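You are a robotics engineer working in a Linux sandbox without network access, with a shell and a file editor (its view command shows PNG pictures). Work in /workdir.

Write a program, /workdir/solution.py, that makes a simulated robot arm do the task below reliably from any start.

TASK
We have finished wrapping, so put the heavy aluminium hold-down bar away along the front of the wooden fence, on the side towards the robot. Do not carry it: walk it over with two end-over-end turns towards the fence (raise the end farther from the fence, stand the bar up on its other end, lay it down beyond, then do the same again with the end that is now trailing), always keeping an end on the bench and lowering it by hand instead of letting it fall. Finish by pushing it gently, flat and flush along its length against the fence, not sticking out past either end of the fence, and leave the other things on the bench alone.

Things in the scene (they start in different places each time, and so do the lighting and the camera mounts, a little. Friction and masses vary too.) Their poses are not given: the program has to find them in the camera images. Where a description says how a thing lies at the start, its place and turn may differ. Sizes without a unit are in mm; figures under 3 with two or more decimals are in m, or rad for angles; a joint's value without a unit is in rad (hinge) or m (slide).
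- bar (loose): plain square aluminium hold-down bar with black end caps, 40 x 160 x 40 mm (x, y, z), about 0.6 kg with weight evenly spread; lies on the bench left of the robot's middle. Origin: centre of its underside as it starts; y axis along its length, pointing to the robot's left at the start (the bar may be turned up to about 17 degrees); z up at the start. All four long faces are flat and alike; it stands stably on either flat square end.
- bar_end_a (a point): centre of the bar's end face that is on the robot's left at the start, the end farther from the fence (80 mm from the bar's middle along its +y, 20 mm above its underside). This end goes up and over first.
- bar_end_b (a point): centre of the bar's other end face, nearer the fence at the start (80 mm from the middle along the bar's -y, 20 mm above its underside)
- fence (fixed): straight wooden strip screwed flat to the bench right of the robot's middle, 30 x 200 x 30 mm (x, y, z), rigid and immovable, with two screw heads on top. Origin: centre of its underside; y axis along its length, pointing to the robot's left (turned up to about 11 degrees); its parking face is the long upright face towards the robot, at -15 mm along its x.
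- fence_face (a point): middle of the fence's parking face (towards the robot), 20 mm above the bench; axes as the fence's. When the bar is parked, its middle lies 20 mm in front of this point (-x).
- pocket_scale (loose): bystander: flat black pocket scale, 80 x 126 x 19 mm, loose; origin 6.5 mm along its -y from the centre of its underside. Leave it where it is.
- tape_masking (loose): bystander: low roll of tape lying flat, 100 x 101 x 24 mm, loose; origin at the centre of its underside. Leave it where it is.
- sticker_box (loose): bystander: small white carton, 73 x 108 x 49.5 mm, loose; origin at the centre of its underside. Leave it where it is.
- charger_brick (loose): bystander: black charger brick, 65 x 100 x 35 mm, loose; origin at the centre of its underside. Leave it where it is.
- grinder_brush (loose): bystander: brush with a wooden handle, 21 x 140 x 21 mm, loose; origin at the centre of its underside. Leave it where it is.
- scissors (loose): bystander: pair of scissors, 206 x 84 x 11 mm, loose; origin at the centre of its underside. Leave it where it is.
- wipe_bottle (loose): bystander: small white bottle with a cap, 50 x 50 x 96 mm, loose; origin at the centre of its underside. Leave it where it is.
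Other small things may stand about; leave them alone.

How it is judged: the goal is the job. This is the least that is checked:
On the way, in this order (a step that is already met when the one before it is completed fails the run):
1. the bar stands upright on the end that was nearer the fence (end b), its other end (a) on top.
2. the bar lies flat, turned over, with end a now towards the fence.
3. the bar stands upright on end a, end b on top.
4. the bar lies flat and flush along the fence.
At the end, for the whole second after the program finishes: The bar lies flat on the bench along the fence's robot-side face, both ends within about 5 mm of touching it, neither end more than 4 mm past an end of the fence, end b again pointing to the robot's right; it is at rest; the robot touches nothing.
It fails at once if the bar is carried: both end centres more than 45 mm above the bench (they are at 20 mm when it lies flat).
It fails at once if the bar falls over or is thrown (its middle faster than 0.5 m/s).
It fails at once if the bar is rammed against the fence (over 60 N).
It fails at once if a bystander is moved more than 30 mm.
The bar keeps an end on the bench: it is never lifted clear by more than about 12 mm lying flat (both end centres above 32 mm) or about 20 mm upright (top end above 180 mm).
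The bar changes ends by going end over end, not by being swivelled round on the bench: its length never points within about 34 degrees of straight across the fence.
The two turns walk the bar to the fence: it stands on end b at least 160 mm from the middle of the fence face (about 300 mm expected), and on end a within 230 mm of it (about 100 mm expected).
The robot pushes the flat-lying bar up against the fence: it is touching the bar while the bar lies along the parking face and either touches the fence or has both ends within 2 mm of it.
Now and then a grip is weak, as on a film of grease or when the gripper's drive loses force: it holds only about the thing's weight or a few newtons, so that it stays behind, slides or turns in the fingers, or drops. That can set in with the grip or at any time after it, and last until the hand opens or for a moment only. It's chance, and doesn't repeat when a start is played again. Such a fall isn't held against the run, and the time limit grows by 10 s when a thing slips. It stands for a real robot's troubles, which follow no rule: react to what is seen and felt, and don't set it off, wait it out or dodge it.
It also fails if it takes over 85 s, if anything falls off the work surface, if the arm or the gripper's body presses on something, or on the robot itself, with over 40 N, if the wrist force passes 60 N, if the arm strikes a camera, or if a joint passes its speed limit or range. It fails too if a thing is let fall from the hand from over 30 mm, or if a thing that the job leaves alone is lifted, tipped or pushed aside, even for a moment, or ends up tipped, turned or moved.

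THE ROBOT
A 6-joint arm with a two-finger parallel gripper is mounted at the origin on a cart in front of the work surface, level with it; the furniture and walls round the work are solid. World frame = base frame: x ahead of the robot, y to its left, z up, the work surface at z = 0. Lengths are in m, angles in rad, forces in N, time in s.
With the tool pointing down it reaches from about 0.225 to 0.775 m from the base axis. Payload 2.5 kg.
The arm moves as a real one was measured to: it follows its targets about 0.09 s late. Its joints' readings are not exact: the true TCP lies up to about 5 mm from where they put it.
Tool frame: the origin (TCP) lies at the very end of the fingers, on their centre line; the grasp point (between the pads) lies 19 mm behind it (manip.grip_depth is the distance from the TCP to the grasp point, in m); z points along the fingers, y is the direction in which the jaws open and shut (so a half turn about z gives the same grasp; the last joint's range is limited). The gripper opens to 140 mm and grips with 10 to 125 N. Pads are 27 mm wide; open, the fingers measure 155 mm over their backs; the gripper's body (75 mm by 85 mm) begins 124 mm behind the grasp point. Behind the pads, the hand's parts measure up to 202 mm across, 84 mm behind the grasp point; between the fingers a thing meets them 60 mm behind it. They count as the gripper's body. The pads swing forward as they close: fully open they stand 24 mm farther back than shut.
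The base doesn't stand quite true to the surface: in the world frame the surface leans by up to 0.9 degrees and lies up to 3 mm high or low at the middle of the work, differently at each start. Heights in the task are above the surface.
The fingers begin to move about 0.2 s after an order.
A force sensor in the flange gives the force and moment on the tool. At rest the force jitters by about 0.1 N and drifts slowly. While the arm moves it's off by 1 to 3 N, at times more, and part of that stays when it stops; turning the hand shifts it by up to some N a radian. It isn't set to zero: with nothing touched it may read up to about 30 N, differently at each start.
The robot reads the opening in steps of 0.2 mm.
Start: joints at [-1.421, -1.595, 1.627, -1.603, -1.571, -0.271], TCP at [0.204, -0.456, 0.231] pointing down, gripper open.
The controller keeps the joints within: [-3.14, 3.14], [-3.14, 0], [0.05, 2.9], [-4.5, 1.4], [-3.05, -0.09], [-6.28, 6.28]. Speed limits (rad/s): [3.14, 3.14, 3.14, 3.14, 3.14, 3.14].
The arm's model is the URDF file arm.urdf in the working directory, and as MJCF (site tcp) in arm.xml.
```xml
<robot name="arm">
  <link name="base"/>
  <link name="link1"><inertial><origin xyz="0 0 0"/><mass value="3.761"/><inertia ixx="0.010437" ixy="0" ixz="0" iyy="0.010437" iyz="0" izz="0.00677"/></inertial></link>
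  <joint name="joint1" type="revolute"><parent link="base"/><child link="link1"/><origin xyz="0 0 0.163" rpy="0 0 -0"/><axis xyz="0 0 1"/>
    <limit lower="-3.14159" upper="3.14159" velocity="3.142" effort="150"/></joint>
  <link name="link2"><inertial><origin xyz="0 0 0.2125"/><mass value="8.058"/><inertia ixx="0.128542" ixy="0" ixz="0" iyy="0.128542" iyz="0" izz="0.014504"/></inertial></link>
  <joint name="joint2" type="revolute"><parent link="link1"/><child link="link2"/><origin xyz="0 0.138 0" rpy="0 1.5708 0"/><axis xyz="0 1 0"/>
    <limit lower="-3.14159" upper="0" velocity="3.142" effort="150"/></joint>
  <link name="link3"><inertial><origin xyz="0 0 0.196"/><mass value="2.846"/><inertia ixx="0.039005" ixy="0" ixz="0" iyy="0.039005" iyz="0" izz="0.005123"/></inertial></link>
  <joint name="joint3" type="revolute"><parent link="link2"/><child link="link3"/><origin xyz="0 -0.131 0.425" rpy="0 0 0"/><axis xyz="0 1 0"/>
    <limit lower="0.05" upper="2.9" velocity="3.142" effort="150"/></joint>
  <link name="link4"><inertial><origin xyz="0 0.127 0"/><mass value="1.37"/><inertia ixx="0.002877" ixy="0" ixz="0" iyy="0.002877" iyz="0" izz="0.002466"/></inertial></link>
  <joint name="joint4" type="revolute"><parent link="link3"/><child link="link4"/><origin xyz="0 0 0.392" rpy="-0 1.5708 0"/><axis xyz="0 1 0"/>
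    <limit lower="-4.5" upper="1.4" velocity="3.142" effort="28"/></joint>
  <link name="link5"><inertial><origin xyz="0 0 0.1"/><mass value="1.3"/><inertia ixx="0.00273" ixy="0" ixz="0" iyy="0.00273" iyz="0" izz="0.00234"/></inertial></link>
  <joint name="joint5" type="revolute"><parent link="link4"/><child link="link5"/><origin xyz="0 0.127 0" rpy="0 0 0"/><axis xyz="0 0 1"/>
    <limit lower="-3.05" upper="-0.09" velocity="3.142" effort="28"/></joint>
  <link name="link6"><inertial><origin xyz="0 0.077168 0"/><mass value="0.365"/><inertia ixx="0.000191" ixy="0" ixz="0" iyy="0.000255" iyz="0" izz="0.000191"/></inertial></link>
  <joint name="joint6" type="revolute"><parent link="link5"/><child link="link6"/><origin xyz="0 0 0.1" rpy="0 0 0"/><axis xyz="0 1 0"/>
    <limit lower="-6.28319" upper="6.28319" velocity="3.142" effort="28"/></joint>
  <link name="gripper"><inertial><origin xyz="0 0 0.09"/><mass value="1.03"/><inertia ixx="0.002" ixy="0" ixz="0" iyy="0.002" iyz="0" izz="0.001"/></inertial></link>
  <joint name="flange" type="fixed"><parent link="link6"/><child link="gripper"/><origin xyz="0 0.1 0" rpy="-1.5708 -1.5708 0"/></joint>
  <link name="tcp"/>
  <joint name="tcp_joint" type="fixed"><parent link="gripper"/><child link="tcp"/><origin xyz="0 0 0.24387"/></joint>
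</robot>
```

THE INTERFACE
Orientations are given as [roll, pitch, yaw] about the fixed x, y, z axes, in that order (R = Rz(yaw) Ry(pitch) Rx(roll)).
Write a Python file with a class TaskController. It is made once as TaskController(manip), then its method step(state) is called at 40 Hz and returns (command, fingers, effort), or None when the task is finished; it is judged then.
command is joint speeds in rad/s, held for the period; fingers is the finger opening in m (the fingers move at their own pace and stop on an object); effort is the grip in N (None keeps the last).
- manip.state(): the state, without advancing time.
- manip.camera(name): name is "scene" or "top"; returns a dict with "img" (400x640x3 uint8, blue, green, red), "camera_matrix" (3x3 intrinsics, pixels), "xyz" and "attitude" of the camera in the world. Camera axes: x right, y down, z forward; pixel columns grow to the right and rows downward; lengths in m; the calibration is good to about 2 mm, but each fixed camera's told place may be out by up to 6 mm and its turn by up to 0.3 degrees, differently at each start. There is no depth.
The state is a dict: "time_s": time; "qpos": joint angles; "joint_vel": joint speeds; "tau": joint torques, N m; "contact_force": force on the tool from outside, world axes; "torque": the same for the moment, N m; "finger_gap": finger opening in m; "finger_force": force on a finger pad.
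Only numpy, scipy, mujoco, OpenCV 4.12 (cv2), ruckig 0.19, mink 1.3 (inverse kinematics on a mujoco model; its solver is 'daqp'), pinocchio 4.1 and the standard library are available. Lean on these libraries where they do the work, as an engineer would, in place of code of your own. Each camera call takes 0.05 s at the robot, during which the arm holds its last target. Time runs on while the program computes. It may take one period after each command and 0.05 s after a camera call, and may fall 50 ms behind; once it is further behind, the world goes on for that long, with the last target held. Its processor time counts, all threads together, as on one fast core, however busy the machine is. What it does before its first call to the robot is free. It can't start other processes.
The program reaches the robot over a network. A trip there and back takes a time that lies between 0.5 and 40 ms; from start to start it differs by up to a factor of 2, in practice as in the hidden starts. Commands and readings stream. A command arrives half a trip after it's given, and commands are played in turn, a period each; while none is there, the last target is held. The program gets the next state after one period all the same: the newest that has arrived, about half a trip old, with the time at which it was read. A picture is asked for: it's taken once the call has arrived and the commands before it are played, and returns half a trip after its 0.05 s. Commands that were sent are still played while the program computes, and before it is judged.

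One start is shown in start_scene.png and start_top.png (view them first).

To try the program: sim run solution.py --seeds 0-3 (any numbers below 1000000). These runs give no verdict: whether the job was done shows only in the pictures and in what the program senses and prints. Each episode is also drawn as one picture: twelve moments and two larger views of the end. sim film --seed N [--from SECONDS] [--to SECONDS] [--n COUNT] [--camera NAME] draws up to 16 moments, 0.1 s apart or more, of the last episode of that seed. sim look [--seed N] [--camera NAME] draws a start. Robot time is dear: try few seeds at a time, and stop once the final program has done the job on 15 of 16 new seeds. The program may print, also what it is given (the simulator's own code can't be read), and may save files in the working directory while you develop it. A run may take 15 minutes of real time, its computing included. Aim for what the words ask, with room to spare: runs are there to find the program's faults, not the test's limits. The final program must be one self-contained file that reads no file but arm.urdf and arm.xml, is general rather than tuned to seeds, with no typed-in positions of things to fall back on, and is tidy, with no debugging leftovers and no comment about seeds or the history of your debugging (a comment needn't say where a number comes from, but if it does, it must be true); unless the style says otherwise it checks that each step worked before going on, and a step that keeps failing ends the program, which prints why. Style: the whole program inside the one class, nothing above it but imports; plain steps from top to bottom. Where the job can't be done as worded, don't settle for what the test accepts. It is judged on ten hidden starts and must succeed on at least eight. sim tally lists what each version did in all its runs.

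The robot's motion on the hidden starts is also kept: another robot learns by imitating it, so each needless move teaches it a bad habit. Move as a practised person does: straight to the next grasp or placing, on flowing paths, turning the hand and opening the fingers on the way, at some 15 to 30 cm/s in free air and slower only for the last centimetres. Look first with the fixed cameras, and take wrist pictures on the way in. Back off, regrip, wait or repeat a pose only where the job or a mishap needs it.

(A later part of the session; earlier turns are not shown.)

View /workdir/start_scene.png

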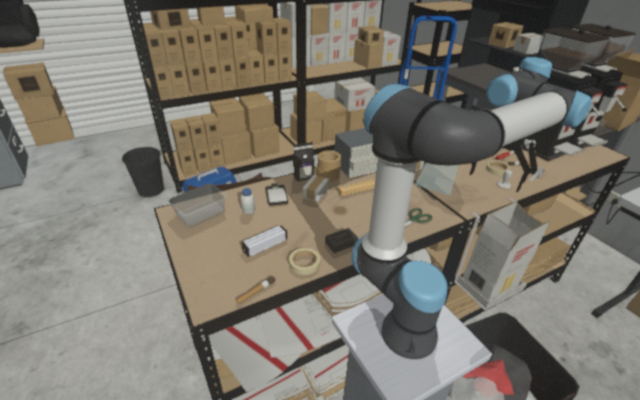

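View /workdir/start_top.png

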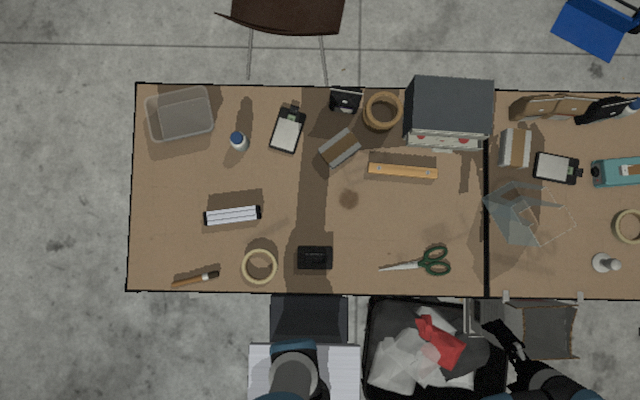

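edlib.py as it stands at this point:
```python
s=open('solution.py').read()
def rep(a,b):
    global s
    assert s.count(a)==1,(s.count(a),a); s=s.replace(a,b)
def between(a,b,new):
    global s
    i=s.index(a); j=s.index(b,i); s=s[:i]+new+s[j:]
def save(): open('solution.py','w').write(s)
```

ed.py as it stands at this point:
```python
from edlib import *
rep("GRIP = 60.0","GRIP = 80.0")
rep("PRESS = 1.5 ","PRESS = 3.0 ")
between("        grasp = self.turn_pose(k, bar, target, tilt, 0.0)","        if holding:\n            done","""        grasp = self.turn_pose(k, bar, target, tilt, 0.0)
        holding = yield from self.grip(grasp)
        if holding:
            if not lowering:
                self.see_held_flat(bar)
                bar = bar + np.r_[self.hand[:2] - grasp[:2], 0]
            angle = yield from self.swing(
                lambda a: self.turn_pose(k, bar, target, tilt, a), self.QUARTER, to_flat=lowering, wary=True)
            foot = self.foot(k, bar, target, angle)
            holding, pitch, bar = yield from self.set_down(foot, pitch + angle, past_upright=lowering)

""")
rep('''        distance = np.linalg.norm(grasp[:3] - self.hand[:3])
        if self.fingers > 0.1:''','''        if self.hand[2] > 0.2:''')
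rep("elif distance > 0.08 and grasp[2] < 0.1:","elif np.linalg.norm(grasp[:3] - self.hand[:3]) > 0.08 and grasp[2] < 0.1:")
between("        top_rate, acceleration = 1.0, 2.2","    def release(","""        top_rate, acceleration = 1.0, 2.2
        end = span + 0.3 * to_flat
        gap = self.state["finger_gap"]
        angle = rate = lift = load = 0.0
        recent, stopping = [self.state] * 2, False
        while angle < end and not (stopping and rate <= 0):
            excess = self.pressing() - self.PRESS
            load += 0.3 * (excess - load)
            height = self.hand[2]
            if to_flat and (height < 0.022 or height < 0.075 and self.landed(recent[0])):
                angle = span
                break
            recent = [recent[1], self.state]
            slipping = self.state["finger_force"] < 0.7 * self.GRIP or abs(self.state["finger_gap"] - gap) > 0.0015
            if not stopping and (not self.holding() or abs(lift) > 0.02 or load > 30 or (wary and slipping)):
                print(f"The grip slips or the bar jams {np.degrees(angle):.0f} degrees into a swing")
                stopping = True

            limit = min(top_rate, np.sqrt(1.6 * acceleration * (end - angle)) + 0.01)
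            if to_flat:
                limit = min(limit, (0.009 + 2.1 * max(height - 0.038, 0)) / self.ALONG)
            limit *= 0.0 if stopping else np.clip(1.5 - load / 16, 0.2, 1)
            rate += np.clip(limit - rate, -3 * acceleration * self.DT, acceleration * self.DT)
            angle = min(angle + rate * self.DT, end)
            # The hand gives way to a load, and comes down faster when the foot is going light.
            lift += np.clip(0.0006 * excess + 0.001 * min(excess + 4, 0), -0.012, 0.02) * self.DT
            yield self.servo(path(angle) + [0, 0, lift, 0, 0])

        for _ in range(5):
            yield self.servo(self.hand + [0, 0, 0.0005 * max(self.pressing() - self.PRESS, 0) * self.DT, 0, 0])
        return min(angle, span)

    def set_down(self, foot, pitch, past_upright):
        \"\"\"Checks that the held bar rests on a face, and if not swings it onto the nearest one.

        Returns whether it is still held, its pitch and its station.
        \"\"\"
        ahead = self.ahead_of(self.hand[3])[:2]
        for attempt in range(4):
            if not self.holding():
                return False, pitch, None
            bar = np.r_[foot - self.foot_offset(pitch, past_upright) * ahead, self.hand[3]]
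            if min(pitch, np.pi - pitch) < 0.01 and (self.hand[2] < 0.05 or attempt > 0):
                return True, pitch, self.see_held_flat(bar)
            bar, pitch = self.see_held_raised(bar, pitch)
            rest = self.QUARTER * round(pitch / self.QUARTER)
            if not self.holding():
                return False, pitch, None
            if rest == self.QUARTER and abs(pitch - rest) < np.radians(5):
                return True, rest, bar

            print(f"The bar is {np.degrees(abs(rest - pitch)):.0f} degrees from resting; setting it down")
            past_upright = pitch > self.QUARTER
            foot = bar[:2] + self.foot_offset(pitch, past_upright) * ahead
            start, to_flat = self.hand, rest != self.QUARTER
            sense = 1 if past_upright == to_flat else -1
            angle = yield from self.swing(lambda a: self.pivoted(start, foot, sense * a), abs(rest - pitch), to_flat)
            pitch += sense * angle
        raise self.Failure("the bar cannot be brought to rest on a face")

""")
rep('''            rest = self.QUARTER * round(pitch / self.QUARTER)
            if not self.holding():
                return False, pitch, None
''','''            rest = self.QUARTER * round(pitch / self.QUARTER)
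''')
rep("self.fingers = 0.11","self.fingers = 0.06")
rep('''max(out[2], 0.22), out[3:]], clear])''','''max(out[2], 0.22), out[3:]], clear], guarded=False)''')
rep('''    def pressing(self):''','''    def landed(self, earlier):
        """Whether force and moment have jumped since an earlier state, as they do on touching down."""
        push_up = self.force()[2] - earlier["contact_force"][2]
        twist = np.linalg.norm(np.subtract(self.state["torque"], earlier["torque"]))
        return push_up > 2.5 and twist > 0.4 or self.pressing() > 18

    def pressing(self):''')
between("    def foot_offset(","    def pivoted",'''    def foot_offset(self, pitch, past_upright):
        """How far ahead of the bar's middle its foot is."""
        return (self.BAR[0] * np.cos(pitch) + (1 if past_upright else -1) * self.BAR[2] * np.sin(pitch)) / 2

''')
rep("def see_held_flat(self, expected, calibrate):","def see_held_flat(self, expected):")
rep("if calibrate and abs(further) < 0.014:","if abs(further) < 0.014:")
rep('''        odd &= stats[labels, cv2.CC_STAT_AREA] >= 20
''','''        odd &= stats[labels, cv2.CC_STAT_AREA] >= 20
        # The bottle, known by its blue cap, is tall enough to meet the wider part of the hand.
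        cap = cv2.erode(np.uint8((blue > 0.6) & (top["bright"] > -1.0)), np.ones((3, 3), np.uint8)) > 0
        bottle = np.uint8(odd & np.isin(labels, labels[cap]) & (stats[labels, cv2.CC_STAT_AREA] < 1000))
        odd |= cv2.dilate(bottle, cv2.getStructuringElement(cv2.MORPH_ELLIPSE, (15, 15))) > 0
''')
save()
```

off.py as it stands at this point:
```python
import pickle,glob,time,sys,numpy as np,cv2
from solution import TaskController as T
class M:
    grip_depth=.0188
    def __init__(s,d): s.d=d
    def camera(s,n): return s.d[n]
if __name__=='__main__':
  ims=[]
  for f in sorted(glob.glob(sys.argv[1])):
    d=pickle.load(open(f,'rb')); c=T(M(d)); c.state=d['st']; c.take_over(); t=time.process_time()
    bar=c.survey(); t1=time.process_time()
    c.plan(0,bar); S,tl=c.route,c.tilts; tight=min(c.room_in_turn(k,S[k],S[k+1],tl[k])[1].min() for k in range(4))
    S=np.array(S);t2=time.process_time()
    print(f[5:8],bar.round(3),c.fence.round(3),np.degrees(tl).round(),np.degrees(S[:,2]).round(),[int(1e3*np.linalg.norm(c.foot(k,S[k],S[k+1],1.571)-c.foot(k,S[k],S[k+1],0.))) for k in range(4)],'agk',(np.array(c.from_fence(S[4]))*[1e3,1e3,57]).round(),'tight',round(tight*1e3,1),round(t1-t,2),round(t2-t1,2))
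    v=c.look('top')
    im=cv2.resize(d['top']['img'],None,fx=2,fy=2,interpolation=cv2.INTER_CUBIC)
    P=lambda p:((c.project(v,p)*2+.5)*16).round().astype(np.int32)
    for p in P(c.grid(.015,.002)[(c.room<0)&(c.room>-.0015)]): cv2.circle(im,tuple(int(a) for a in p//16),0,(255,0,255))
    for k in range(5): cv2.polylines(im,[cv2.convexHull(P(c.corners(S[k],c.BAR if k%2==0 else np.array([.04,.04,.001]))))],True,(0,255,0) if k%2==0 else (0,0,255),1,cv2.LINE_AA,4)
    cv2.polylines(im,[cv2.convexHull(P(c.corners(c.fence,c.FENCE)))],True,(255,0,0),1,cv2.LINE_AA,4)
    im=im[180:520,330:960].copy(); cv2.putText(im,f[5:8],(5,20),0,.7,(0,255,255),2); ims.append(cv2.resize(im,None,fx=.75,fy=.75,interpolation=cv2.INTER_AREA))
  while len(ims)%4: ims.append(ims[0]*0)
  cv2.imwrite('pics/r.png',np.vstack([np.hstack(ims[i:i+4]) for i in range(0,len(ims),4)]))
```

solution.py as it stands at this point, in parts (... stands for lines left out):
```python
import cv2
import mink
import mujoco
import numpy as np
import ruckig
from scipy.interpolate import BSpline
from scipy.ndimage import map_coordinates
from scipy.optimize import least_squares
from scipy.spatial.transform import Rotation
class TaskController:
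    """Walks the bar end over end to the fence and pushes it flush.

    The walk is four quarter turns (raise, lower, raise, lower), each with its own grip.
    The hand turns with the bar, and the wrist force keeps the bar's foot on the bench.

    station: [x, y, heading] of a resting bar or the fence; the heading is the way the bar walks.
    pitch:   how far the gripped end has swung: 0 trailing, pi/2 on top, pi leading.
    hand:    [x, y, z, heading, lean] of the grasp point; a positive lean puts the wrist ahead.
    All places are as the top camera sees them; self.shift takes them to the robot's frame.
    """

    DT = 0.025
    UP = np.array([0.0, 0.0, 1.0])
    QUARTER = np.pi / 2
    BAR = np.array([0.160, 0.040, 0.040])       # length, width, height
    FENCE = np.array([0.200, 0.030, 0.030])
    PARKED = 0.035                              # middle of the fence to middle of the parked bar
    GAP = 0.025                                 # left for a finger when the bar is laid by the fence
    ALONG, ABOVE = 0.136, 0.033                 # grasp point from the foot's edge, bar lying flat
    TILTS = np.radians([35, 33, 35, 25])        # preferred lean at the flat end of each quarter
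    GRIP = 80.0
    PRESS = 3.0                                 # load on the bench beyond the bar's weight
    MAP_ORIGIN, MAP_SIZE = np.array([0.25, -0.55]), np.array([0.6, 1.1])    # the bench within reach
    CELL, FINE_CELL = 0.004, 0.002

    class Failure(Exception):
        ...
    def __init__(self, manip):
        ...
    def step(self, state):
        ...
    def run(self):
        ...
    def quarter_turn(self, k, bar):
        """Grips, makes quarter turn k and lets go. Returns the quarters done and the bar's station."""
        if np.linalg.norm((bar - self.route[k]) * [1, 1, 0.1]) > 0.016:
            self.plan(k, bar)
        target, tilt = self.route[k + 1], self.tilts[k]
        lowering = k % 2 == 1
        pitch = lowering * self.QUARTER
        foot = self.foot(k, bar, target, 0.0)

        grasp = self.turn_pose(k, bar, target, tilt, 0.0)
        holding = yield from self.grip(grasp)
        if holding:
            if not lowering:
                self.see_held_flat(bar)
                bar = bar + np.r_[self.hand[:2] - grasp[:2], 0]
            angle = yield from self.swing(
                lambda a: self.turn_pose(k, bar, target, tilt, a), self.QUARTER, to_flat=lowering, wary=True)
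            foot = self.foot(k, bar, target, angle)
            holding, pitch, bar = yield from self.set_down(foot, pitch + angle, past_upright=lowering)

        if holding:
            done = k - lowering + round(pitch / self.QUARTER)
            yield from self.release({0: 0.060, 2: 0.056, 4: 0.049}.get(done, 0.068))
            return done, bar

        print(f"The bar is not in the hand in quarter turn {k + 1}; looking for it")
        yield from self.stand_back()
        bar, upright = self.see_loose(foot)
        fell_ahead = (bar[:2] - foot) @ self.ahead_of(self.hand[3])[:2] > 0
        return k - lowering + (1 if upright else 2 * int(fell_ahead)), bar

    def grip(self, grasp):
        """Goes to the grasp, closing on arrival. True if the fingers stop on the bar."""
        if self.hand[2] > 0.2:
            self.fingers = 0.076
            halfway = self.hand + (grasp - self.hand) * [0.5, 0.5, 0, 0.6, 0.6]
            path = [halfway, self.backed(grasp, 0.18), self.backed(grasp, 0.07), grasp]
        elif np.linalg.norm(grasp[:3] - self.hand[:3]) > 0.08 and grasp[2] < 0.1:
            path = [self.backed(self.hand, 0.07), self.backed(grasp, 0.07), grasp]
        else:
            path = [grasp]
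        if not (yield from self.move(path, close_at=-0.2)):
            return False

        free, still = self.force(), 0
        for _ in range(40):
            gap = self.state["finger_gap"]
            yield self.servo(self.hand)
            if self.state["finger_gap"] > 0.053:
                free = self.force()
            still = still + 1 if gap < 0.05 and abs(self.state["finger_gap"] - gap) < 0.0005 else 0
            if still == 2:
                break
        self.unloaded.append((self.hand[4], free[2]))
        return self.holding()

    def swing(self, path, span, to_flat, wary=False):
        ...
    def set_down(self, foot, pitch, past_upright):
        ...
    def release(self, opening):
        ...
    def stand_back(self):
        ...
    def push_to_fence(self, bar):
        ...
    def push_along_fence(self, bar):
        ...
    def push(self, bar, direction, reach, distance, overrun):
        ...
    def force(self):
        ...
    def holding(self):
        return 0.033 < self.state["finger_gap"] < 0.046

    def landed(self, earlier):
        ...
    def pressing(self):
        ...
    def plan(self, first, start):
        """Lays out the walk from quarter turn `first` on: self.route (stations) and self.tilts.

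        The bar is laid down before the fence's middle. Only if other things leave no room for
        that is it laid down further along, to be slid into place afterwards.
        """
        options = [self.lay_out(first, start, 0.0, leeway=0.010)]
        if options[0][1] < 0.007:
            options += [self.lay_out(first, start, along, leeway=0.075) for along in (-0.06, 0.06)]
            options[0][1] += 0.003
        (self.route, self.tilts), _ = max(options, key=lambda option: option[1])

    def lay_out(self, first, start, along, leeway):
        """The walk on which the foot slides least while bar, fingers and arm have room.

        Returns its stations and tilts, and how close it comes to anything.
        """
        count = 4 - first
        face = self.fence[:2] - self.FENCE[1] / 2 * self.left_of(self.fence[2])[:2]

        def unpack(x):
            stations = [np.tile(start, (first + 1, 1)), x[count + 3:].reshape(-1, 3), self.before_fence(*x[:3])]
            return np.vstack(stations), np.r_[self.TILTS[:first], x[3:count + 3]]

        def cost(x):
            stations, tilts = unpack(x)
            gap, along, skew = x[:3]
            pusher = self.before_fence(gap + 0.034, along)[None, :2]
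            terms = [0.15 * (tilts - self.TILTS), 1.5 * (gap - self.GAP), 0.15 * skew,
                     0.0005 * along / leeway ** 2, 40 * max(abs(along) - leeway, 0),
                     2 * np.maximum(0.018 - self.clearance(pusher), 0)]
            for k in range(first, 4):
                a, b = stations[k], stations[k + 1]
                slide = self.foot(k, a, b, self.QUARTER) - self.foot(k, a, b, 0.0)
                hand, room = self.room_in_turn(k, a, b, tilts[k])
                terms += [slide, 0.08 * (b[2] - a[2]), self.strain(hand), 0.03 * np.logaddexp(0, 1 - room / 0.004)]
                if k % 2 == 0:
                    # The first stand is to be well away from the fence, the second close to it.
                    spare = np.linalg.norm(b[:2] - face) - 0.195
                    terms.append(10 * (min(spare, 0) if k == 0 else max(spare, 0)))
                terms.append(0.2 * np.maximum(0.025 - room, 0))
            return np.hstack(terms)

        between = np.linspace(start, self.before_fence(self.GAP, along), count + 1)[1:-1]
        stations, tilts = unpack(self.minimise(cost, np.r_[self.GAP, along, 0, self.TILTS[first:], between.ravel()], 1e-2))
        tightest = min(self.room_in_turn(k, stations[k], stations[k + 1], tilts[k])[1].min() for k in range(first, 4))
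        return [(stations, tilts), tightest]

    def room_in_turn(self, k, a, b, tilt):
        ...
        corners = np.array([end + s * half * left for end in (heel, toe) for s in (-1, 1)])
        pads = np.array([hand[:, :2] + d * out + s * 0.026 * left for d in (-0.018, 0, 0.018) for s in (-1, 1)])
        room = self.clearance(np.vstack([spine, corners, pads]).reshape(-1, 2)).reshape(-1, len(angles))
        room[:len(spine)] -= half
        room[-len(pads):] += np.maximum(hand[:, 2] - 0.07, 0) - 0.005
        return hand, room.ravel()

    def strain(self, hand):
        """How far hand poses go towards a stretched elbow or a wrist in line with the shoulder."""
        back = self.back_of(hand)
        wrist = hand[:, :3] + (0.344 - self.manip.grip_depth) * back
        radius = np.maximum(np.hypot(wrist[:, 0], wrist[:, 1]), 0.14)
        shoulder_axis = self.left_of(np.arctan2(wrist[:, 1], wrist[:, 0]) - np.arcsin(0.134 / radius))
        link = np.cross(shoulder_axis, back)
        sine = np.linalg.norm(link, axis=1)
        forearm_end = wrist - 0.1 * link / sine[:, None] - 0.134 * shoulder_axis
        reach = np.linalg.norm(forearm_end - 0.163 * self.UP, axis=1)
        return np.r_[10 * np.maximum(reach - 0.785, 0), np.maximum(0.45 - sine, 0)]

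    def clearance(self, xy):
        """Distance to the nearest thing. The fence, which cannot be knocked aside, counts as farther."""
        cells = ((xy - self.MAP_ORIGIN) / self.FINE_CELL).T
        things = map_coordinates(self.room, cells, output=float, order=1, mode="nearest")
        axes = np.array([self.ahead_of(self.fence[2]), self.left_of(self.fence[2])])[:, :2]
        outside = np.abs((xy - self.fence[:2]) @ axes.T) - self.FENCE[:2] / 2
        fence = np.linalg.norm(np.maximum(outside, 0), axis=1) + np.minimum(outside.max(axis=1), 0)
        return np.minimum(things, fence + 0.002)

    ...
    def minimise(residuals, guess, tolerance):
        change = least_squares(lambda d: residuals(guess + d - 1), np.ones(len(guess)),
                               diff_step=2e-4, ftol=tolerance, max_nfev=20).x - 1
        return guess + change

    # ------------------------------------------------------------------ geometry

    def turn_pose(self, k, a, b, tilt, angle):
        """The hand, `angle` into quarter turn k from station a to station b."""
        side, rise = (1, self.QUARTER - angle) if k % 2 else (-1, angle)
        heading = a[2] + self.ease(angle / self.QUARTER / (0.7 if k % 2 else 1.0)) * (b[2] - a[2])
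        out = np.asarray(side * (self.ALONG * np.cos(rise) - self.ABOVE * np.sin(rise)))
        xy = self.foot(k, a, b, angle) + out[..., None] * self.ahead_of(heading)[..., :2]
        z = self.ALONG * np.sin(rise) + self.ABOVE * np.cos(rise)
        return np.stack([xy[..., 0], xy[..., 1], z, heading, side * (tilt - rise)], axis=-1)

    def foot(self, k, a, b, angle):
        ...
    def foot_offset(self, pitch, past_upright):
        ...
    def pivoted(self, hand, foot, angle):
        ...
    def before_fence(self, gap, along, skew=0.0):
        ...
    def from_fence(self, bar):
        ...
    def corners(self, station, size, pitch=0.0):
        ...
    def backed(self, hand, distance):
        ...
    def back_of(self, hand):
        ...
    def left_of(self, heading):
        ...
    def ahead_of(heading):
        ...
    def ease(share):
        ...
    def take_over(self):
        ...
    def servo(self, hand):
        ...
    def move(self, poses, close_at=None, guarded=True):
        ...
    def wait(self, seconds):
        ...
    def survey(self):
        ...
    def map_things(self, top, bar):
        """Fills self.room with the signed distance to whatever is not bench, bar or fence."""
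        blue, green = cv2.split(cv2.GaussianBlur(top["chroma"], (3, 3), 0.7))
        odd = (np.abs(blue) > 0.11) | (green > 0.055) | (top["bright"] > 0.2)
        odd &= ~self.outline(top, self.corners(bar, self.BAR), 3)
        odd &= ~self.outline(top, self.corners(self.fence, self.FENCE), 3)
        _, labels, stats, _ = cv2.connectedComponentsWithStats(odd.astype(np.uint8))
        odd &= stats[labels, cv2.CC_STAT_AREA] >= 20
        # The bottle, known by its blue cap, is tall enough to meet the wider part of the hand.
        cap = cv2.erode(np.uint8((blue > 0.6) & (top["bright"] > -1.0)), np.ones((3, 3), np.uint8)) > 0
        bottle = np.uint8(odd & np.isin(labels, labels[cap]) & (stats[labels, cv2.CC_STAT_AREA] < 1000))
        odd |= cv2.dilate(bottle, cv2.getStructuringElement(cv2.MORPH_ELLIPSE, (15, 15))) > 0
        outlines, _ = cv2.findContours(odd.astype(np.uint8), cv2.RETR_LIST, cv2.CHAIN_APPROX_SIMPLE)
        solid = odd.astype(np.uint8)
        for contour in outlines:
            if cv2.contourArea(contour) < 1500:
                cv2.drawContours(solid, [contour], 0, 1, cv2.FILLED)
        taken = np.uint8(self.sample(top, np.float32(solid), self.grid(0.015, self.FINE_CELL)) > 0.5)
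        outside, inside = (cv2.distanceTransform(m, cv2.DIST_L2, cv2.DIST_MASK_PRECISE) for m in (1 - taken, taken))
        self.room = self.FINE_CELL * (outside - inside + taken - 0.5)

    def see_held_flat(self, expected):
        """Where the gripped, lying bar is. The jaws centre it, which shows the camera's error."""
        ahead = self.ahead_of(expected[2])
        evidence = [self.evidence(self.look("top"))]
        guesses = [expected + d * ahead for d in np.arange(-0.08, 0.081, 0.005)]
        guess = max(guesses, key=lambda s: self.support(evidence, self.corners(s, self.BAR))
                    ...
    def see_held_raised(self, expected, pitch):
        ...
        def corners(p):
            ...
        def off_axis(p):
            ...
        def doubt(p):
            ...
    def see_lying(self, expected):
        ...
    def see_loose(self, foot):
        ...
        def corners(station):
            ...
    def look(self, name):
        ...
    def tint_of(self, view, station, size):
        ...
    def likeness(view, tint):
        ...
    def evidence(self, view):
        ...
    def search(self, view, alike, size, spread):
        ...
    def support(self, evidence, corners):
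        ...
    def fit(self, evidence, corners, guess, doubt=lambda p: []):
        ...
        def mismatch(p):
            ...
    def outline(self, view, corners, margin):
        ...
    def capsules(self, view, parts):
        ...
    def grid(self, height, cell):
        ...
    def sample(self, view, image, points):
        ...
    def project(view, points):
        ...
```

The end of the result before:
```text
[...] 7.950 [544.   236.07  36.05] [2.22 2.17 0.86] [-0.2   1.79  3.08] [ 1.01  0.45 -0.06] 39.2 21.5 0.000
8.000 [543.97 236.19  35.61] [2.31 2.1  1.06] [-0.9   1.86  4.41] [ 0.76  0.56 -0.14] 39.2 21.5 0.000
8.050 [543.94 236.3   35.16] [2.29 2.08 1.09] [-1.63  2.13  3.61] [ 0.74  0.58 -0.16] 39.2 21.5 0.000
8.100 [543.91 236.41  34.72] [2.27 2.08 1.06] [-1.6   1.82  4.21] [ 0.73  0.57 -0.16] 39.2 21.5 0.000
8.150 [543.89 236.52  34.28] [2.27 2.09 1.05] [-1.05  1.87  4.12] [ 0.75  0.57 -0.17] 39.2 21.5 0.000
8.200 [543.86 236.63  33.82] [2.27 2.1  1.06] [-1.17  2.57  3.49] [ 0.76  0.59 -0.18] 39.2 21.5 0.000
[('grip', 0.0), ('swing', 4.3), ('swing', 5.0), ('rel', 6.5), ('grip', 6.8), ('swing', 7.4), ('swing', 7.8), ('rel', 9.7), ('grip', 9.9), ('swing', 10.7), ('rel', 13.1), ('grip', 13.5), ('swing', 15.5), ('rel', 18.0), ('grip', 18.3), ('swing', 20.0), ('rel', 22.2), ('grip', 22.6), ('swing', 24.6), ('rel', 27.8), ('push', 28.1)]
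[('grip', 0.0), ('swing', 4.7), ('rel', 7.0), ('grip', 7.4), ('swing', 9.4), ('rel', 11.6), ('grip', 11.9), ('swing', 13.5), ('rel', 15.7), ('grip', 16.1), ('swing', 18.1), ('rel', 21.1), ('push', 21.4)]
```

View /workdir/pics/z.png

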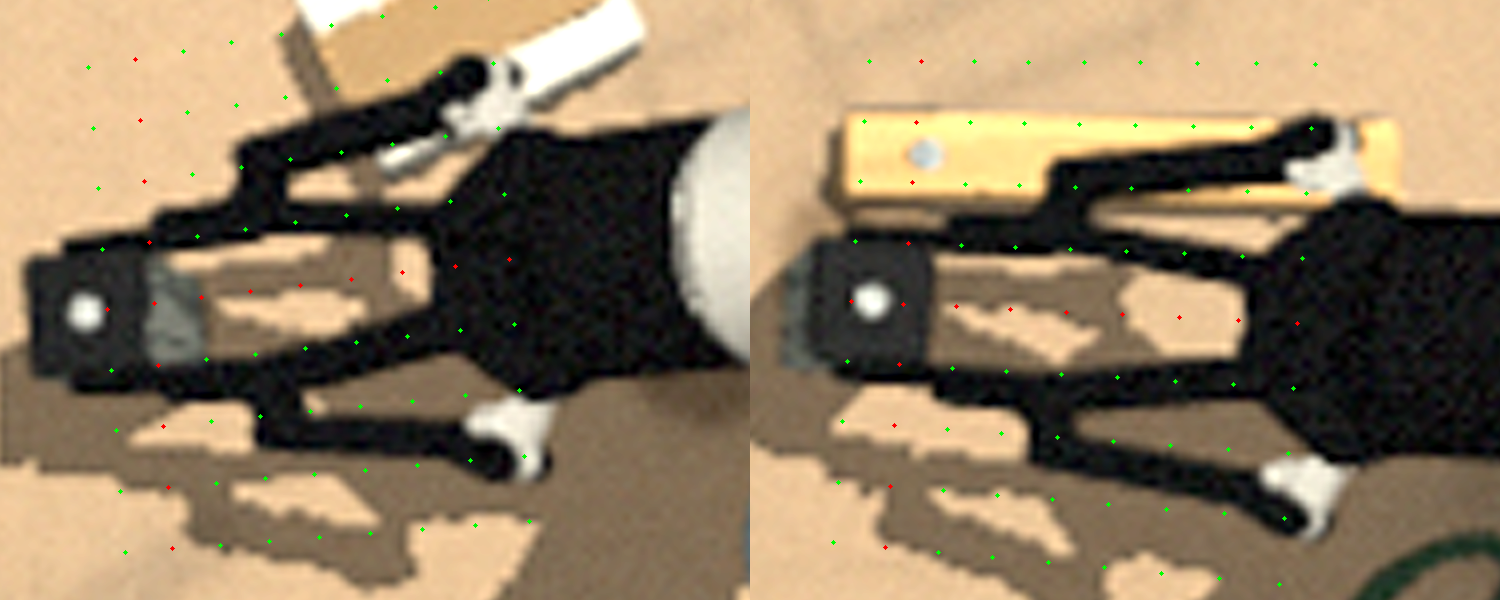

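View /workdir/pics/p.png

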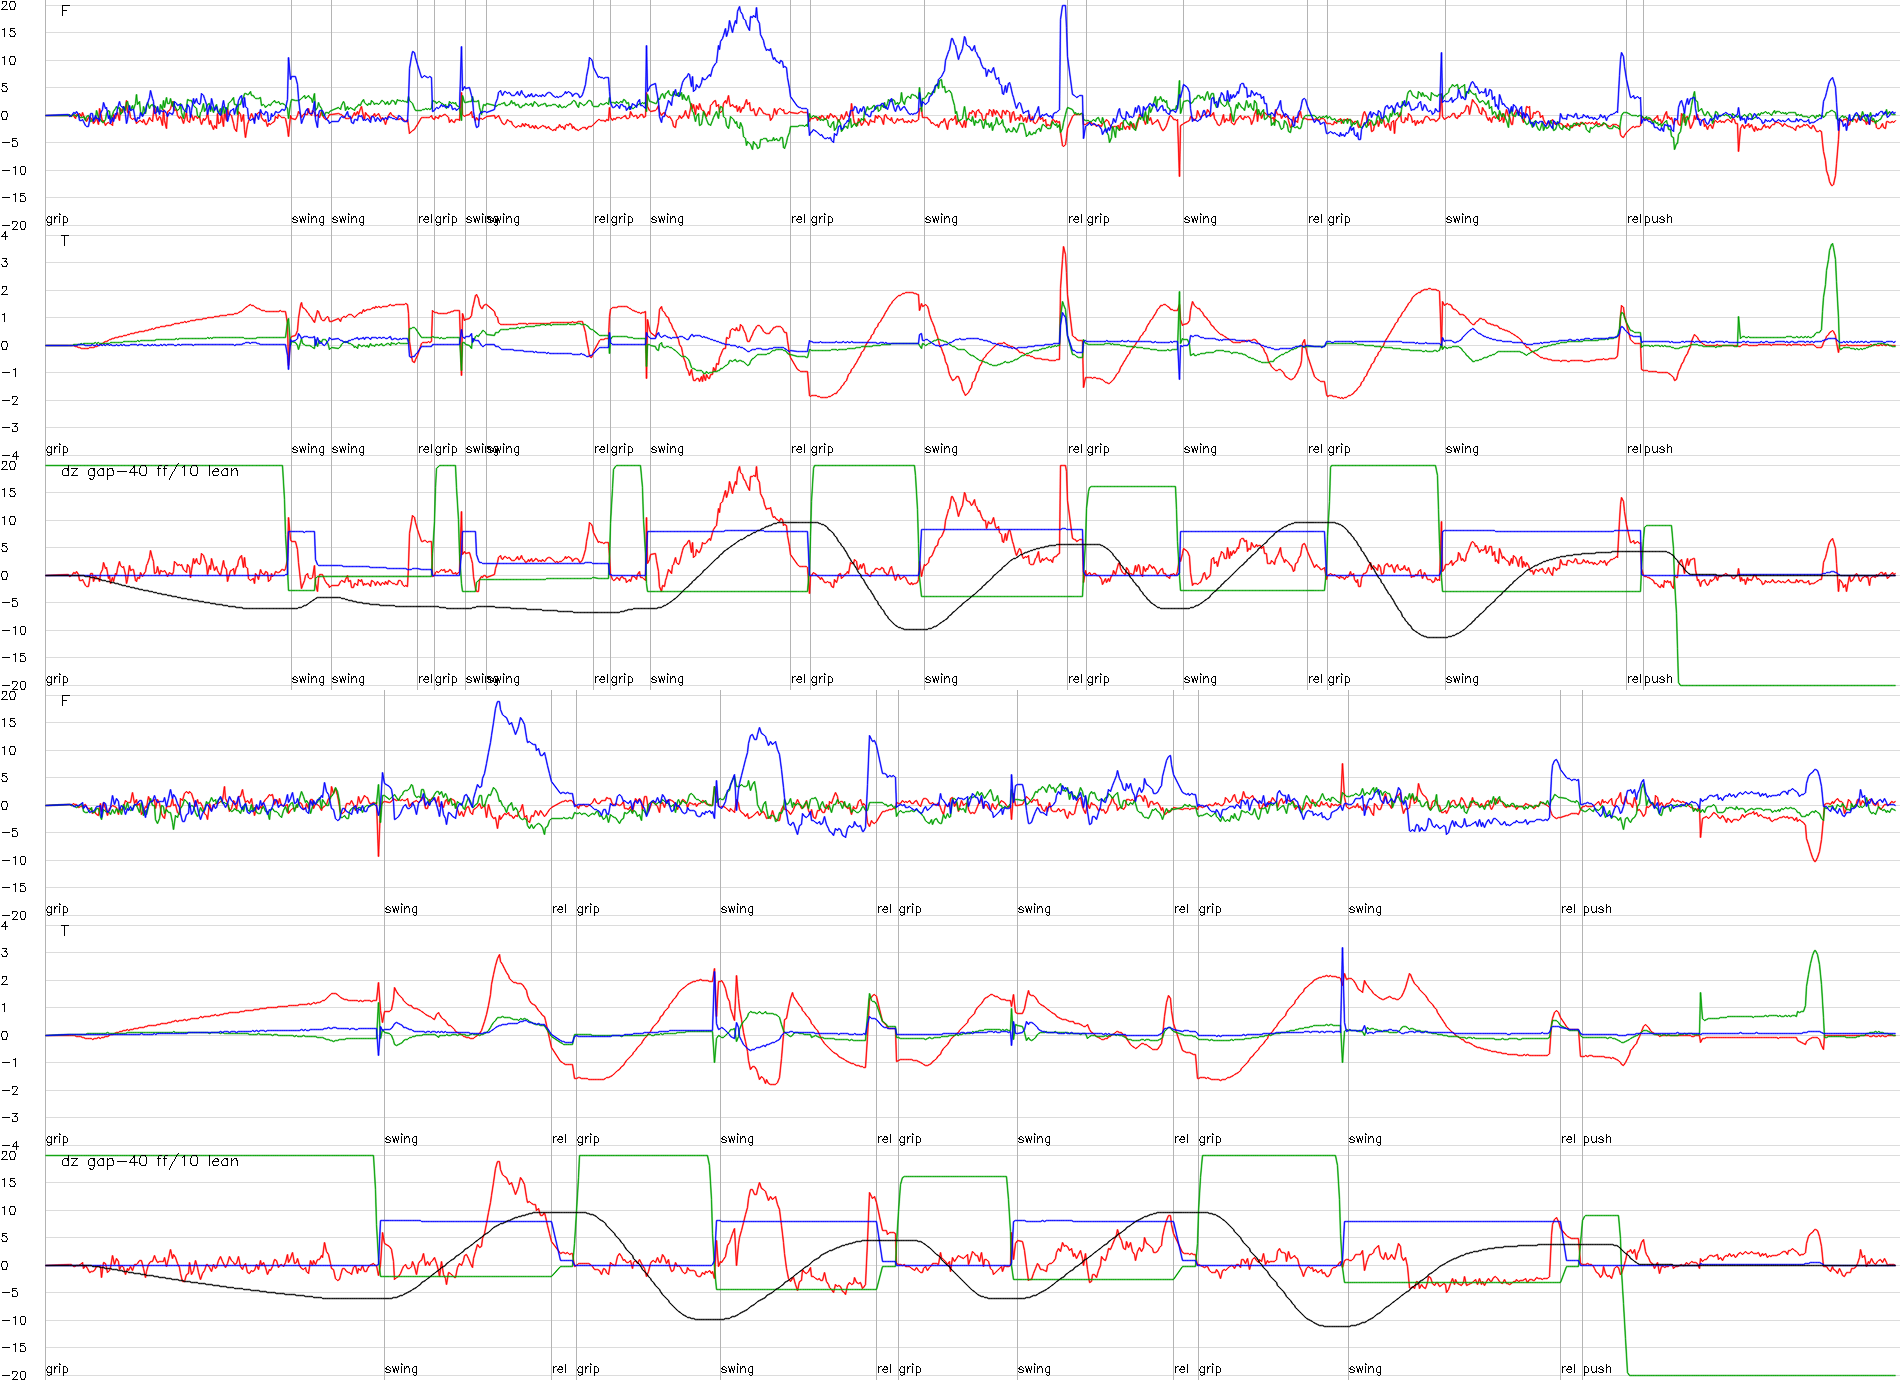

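```bash
cd /workdir; cat > ed.py <<'E'
from edlib import *
between("    ALONG, ABOVE =","    GRIP =","""    ABOVE = 0.033                               # grasp point above the underside of the lying bar
    HOLDS = np.array([[0.61, 0.136], [0.58, 0.136], [0.61, 0.136], [0.44, 0.136]])   # preferred, per quarter
""")
rep("""    hand:    [x, y""","""    hold:    [the hand's tilt when the bar lies flat, the grasp point's distance from the foot].
    hand:    [x, y""")
rep("target, tilt = self.route[k + 1], self.tilts[k]","target, hold = self.route[k + 1], self.holds[k]")
rep("grasp = self.turn_pose(k, bar, target, tilt, 0.0)","grasp = self.turn_pose(k, bar, target, hold, 0.0)")
rep("self.turn_pose(k, bar, target, tilt, a)","self.turn_pose(k, bar, target, hold, a)")
rep("self.fingers = 0.076","self.fingers = self.BAR[1] + np.clip(self.room_for_hand(grasp[None]).min(), 0.016, 0.036)")
rep("""max(height - 0.038, 0)) / self.ALONG)""","""max(height - 0.038, 0)) / 0.14)""")
rep("""            recent = [recent[1], self.state]
""","""            if to_flat and not self.holding():
                break
            recent = [recent[1], self.state]
""")
rep("0.033 < self.state","0.030 < self.state")
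rep("""            if rest == self.QUARTER and abs(pitch - rest) < np.radians(5):
                return True, rest, bar
""","""            if abs(pitch - rest) < np.radians(5 if rest == self.QUARTER else 2):
                return True, rest, bar
""")
rep("self.route (stations) and self.tilts","self.route (stations) and self.holds")
rep("(self.route, self.tilts), _","(self.route, self.holds), _")
between("        Returns its stations and tilts","    def strain",'''        Returns its stations and holds, and how close it comes to anything once under way.
        """
        count = 4 - first
        face = self.fence[:2] - self.FENCE[1] / 2 * self.left_of(self.fence[2])[:2]

        def unpack(x):
            end, holds, between = np.split(x, [3, 3 + 2 * count])
            stations = np.vstack([np.tile(start, (first + 1, 1)), between.reshape(-1, 3), self.before_fence(*end)])
            return stations, np.vstack([self.HOLDS[:first], holds.reshape(-1, 2)])

        def cost(x):
            stations, holds = unpack(x)
            gap, along, skew = x[:3]
            pusher = self.before_fence(gap + 0.034, along)[None, :2]
            beyond = holds - np.clip(holds, [0.25, 0.108], [0.78, 0.144])
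            terms = [((holds - self.HOLDS) * [0.15, 3]).ravel(), (beyond * [5, 60]).ravel(),
                     1.5 * (gap - self.GAP), 0.15 * skew, 0.0005 * along / leeway ** 2,
                     40 * max(abs(along) - leeway, 0), 2 * np.maximum(0.018 - self.clearance(pusher), 0)]
            for k in range(first, 4):
                a, b = stations[k], stations[k + 1]
                slide = self.foot(k, a, b, self.QUARTER) - self.foot(k, a, b, 0.0)
                hand, room = self.room_in_turn(k, a, b, holds[k])
                terms += [slide, 0.08 * (b[2] - a[2]), self.strain(hand),
                          0.2 * np.maximum(0.025 - room, 0).ravel(), 0.03 * np.logaddexp(0, 1 - room / 0.004).ravel()]
                if k % 2 == 0:
                    # The first stand is to be well away from the fence, the second close to it.
                    spare = np.linalg.norm(b[:2] - face) - 0.195
                    terms.append(10 * (min(spare, 0) if k == 0 else max(spare, 0)))
            return np.hstack(terms)

        between = np.linspace(start, self.before_fence(self.GAP, along), count + 1)[1:-1]
        guess = np.r_[self.GAP, along, 0, self.HOLDS[first:].ravel(), between.ravel()]
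        stations, holds = unpack(self.minimise(cost, guess, 1e-2))
        rooms = np.hstack([self.room_in_turn(k, stations[k], stations[k + 1], holds[k])[1] for k in range(first, 4)])
        return [(stations, holds), rooms[:, 2:].min()]

    def room_in_turn(self, k, a, b, hold):
        """Hand poses through a quarter turn, and for each the room round the bar's low part and the hand."""
        angles = np.linspace(0, self.QUARTER, 9)
        side, rise = (1, angles[::-1]) if k % 2 else (-1, angles)
        hand, foot = self.turn_pose(k, a, b, hold, angles), self.foot(k, a, b, angles)
        out, left = side * self.ahead_of(hand[:, 3])[:, :2], self.left_of(hand[:, 3])[:, :2]
        half = self.BAR[1] / 2
        heel = foot - (self.BAR[2] * np.sin(rise))[:, None] * out
        toe = foot + (np.cos(rise) * np.minimum(self.BAR[0], 0.05 / (np.sin(rise) + 1e-6)))[:, None] * out
        spine = np.linspace(heel + half * out, toe - half * out, 9)
        corners = np.array([end + s * half * left for end in (heel, toe) for s in (-1, 1)])
        return hand, np.vstack([self.clearance(spine) - half, self.clearance(corners), self.room_for_hand(hand) - 0.003])

    def room_for_hand(self, hand):
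        """Room round a hand shut on the bar: its pads may meet anything, its wider links the bottle."""
        back, ahead, left = self.back_of(hand), self.ahead_of(hand[:, 3]), self.left_of(hand[:, 3])
        pads = np.array([hand[:, :3] + d * ahead + s * 0.028 * left for d in (-0.018, 0, 0.018) for s in (-1, 1)])
        rooms = [self.clearance(pads[..., :2]) + np.maximum(hand[:, 2] - 0.07, 0)]
        edge = 0.012 * np.cross(left, back)
        links = np.array([hand[:, :3] + d * back + s * width * left + e * edge
                          for d, width in ((0.045, 0.05), (0.07, 0.055), (0.095, 0.06)) for s in (-1, 1) for e in (-1, 1)])
        for bottle in self.bottles:
            beside = np.linalg.norm(links[..., :2] - bottle, axis=2) - self.BOTTLE[0] / 2
            rooms.append(np.maximum(beside, links[..., 2] - self.BOTTLE[2]))
        return np.vstack(rooms)

''')
rep("""    PARKED =""","""    BOTTLE = np.array([0.050, 0.050, 0.096])
    PARKED =""")
rep("cells = ((xy - self.MAP_ORIGIN) / self.FINE_CELL).T","cells = np.moveaxis((xy - self.MAP_ORIGIN) / self.FINE_CELL, -1, 0)")
rep("np.maximum(outside, 0), axis=1) + np.minimum(outside.max(axis=1), 0)","np.maximum(outside, 0), axis=-1) + np.minimum(outside.max(axis=-1), 0)")
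between("    def turn_pose(","        return np.stack([xy",'''    def turn_pose(self, k, a, b, hold, angle):
        """The hand, `angle` into quarter turn k from station a to station b."""
        tilt, along = hold
        side, rise = (1, self.QUARTER - angle) if k % 2 else (-1, angle)
        heading = a[2] + self.ease(angle / self.QUARTER / (0.7 if k % 2 else 1.0)) * (b[2] - a[2])
        out = np.asarray(side * (along * np.cos(rise) - self.ABOVE * np.sin(rise)))
        xy = self.foot(k, a, b, angle) + out[..., None] * self.ahead_of(heading)[..., :2]
        z = along * np.sin(rise) + self.ABOVE * np.cos(rise)
''')
between("        # The bottle, known","        outlines, _","")
rep("""        self.room = self.FINE_CELL * (outside - inside + taken - 0.5)
""","""        self.room = self.FINE_CELL * (outside - inside + taken - 0.5)

        # The bottle is the one tall thing near the bar's way; it is known by its blue cap.
        capped = self.sample(top, np.float32((blue > 0.6) & (top["bright"] > -1.0)), self.grid(self.BOTTLE[2], self.CELL))
        _, _, stats, middles = cv2.connectedComponentsWithStats(np.uint8(capped > 0.5))
        area = stats[:, cv2.CC_STAT_AREA]
        self.bottles = self.MAP_ORIGIN + self.CELL * middles[(area > 20) & (area < 200), ::-1]
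""")
rep('''"""Fills self.room with the signed distance to whatever is not bench, bar or fence."""''','''"""Maps the signed distance to whatever is not bench, bar or fence, and finds the bottle."""''')
save()
E
python ed.py; sed -i 's/c.tilts/c.holds/; s/np.degrees(tl).round()/(tl*[57.3,1e3]).round().astype(int).tolist(),c.bottles.round(2).tolist(),round(1e3*c.room_for_hand(c.turn_pose(0,S[0],S[1],tl[0],0.)[None]).min())/; s/bar.round(3),c.fence.round(3),//' off.py;  OMP_NUM_THREADS=1 python off.py 'data/c*.pkl'
```

```text
c00 [[35, 136], [33, 136], [35, 136], [25, 136]] [[0.78, 0.21]] 128 [-75. -87. -96. -95. -93.] [7, 7, 6, 1] agk [ 0. 26. -1.] tight 17.3 0.41 0.28
c01 [[35, 136], [33, 136], [35, 136], [25, 136]] [[0.78, 0.2]] 88 [-104.  -93.  -85.  -90.  -97.] [11, 11, 11, 11] agk [ 0. 29.  3.] tight 16.3 0.36 0.43
c02 [[35, 136], [33, 136], [35, 136], [27, 136]] [[0.75, 0.2]] 64 [-107. -100.  -94.  -90.  -86.] [1, 1, 1, 2] agk [ 0. 27. -1.] tight 18.5 0.4 0.63
c03 [[35, 136], [33, 136], [35, 136], [27, 136]] [[0.77, 0.21]] 115 [-87. -84. -82. -88. -95.] [13, 13, 13, 13] agk [-0. 30.  3.] tight 16.8 0.34 0.42
c04 [[35, 136], [33, 136], [35, 136], [25, 136]] [[0.72, 0.2]] 61 [-105. -108. -109. -103.  -99.] [31, 31, 31, 31] agk [ 1. 28. -1.] tight 13.7 0.32 0.68
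c05 [[35, 136], [33, 136], [35, 136], [26, 136]] [[0.73, 0.21]] 136 [-97. -93. -91. -93. -97.] [41, 41, 41, 41] agk [-2. 32.  3.] tight 18.5 0.37 0.45
c06 [[35, 136], [33, 136], [35, 136], [26, 136]] [[0.76, 0.21]] 119 [-99. -89. -83. -82. -83.] [50, 50, 50, 50] agk [-2. 26. -1.] tight 17.3 0.34 0.33
c07 [[35, 136], [33, 136], [35, 136], [25, 136]] [[0.78, 0.18]] 53 [-94. -93. -91. -93. -95.] [1, 1, 1, 1] agk [ 0. 24. -1.] tight 15.6 0.36 0.4
c08 [[35, 136], [33, 136], [35, 136], [26, 136]] [[0.74, 0.2]] 67 [-80. -81. -82. -85. -90.] [45, 45, 45, 45] agk [-2. 30.  3.] tight 17.4 0.36 0.34
c09 [[35, 136], [33, 136], [35, 136], [27, 136]] [[0.77, 0.17]] 59 [-81. -93. -99. -90. -82.] [25, 16, 9, 9] agk [ 0. 27. -2.] tight 11.0 0.36 0.92
c10 [[35, 136], [33, 136], [35, 136], [25, 136]] [[0.72, 0.19]] 57 [-102.  -89.  -79.  -78.  -81.] [13, 13, 13, 13] agk [-0. 29.  2.] tight 18.0 0.34 0.4
c11 [[35, 136], [33, 136], [35, 136], [27, 136]] [[0.77, 0.19]] 90 [-106.  -93.  -83.  -87.  -95.] [9, 9, 9, 9] agk [ 0. 30.  4.] tight 16.7 0.54 0.38
c12 [[35, 136], [33, 136], [35, 136], [25, 136]] [[0.76, 0.21]] 63 [-77. -84. -89. -88. -86.] [9, 9, 9, 8] agk [-0. 26. -1.] tight 17.1 0.45 0.3
c13 [[35, 136], [33, 136], [35, 136], [25, 136]] [[0.78, 0.2]] 119 [-101.  -93.  -87.  -91.  -96.] [7, 7, 7, 7] agk [-0. 29.  3.] tight 16.9 0.65 0.26
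c14 [[35, 136], [33, 136], [35, 136], [25, 136]] [[0.74, 0.18]] 70 [-105.  -92.  -87.  -97. -100.] [24, 17, 6, 37] agk [-1. 15. -7.] tight 4.8 0.49 3.12
c15 [[35, 136], [33, 136], [35, 136], [27, 136]] [[0.77, 0.17]] 90 [-98. -81. -69. -79. -95.] [16, 16, 16, 16] agk [ 0. 32.  6.] tight 14.6 0.56 0.44
c16 [[35, 136], [33, 134], [35, 136], [25, 142]] [[0.72, 0.23]] 53 [ -95. -101. -101.  -86.  -87.] [19, 19, 32, 30] agk [75.  8.  0.] tight 6.1 0.45 1.9
c17 [[35, 136], [33, 136], [35, 136], [26, 136]] [[0.63, 0.21]] 91 [-104.  -94.  -87.  -87.  -88.] [33, 33, 33, 33] agk [-1. 27.  0.] tight 18.0 0.52 0.3
c18 [[35, 136], [33, 136], [35, 136], [27, 136]] [[0.73, 0.24]] 112 [-95. -86. -78. -78. -80.] [7, 7, 7, 7] agk [ 0. 28.  1.] tight 17.7 0.53 0.38
c19 [[35, 136], [33, 136], [35, 136], [25, 136]] [[0.78, 0.23]] 78 [-105.  -98.  -91.  -89.  -89.] [25, 25, 25, 25] agk [ 1. 28.  0.] tight 18.4 0.51 0.46
c20 [[35, 136], [33, 136], [35, 136], [26, 136]] [[0.71, 0.2]] 48 [-89. -93. -95. -90. -82.] [5, 5, 6, 2] agk [-0. 25. -3.] tight 15.1 0.4 0.75
c21 [[35, 136], [33, 136], [35, 136], [27, 136]] [[0.69, 0.32]] 56 [-104.  -93.  -86.  -88.  -94.] [43, 43, 43, 43] agk [-2. 35.  5.] tight 19.2 0.42 0.41
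c22 [[35, 136], [33, 136], [35, 136], [26, 136]] [[0.74, 0.2]] 60 [-104.  -91.  -82.  -86.  -93.] [19, 17, 17, 17] agk [-1. 31.  4.] tight 17.4 0.52 0.45
c23 [[37, 139], [33, 136], [35, 136], [27, 136]] [[0.7, 0.27]] 11 [-85. -91. -95. -91. -85.] [20, 21, 21, 20] agk [-1. 25. -2.] tight 6.4 0.53 0.5
c24 [[35, 136], [33, 136], [35, 136], [25, 136]] [[0.71, 0.25]] 77 [-90. -90. -91. -95. -99.] [27, 27, 27, 27] agk [ 1. 26.  0.] tight 16.7 0.49 0.32
c25 [[35, 136], [33, 136], [35, 136], [26, 136]] [[0.71, 0.16]] 87 [-94. -94. -93. -89. -85.] [7, 7, 7, 7] agk [-0. 26. -2.] tight 17.7 0.43 0.57
c26 [[35, 136], [33, 136], [35, 136], [26, 136]] [[0.78, 0.23]] 119 [-83. -87. -90. -94. -97.] [5, 5, 5, 5] agk [ 0. 26.  0.] tight 17.0 0.45 0.3
c27 [[35, 136], [33, 136], [35, 136], [26, 136]] [[0.79, 0.16]] 125 [-96. -93. -91. -93. -96.] [33, 33, 33, 33] agk [-1. 28.  1.] tight 17.5 0.48 0.42
c28 [[35, 136], [33, 136], [35, 136], [27, 136]] [[0.78, 0.22]] 105 [-106.  -96.  -87.  -84.  -81.] [18, 18, 18, 18] agk [-1. 26. -1.] tight 17.8 0.52 0.46
c29 [[35, 136], [33, 136], [35, 136], [27, 136]] [[0.71, 0.24]] 47 [-98. -93. -89. -91. -92.] [24, 24, 24, 24] agk [-1. 27.  0.] tight 17.8 0.44 0.32
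c30 [[35, 136], [33, 136], [35, 136], [27, 136]] [[0.73, 0.18]] 49 [-87. -84. -83. -89. -96.] [8, 8, 8, 8] agk [ 0. 28.  2.] tight 16.0 0.42 0.42
c31 [[35, 136], [33, 136], [35, 136], [25, 136]] [[0.76, 0.22]] 106 [ -91.  -98. -103. -101.  -98.] [19, 19, 18, 18] agk [ 1. 26. -1.] tight 14.1 0.41 0.46
c32 [[35, 136], [33, 136], [35, 136], [25, 136]] [[0.7, 0.27]] 63 [-96. -93. -91. -88. -87.] [15, 15, 15, 15] agk [-1. 27. -1.] tight 15.7 0.42 0.44
c33 [[35, 136], [33, 136], [35, 136], [27, 136]] [[0.71, 0.23]] 57 [-99. -85. -76. -78. -84.] [31, 31, 31, 31] agk [-1. 33.  5.] tight 18.4 0.47 0.4
c34 [[35, 136], [33, 135], [35, 136], [25, 136]] [] 93 [ -85.  -93. -100.  -91.  -83.] [12, 12, 4, 3] agk [ 0. 26. -3.] tight 9.3 0.46 0.66
c35 [[35, 136], [33, 136], [35, 136], [25, 138]] [[0.78, 0.19]] 37 [-75. -87. -98. -91. -84.] [12, 12, 15, 20] agk [ 0. 13. -3.] tight 6.6 0.47 2.78
```

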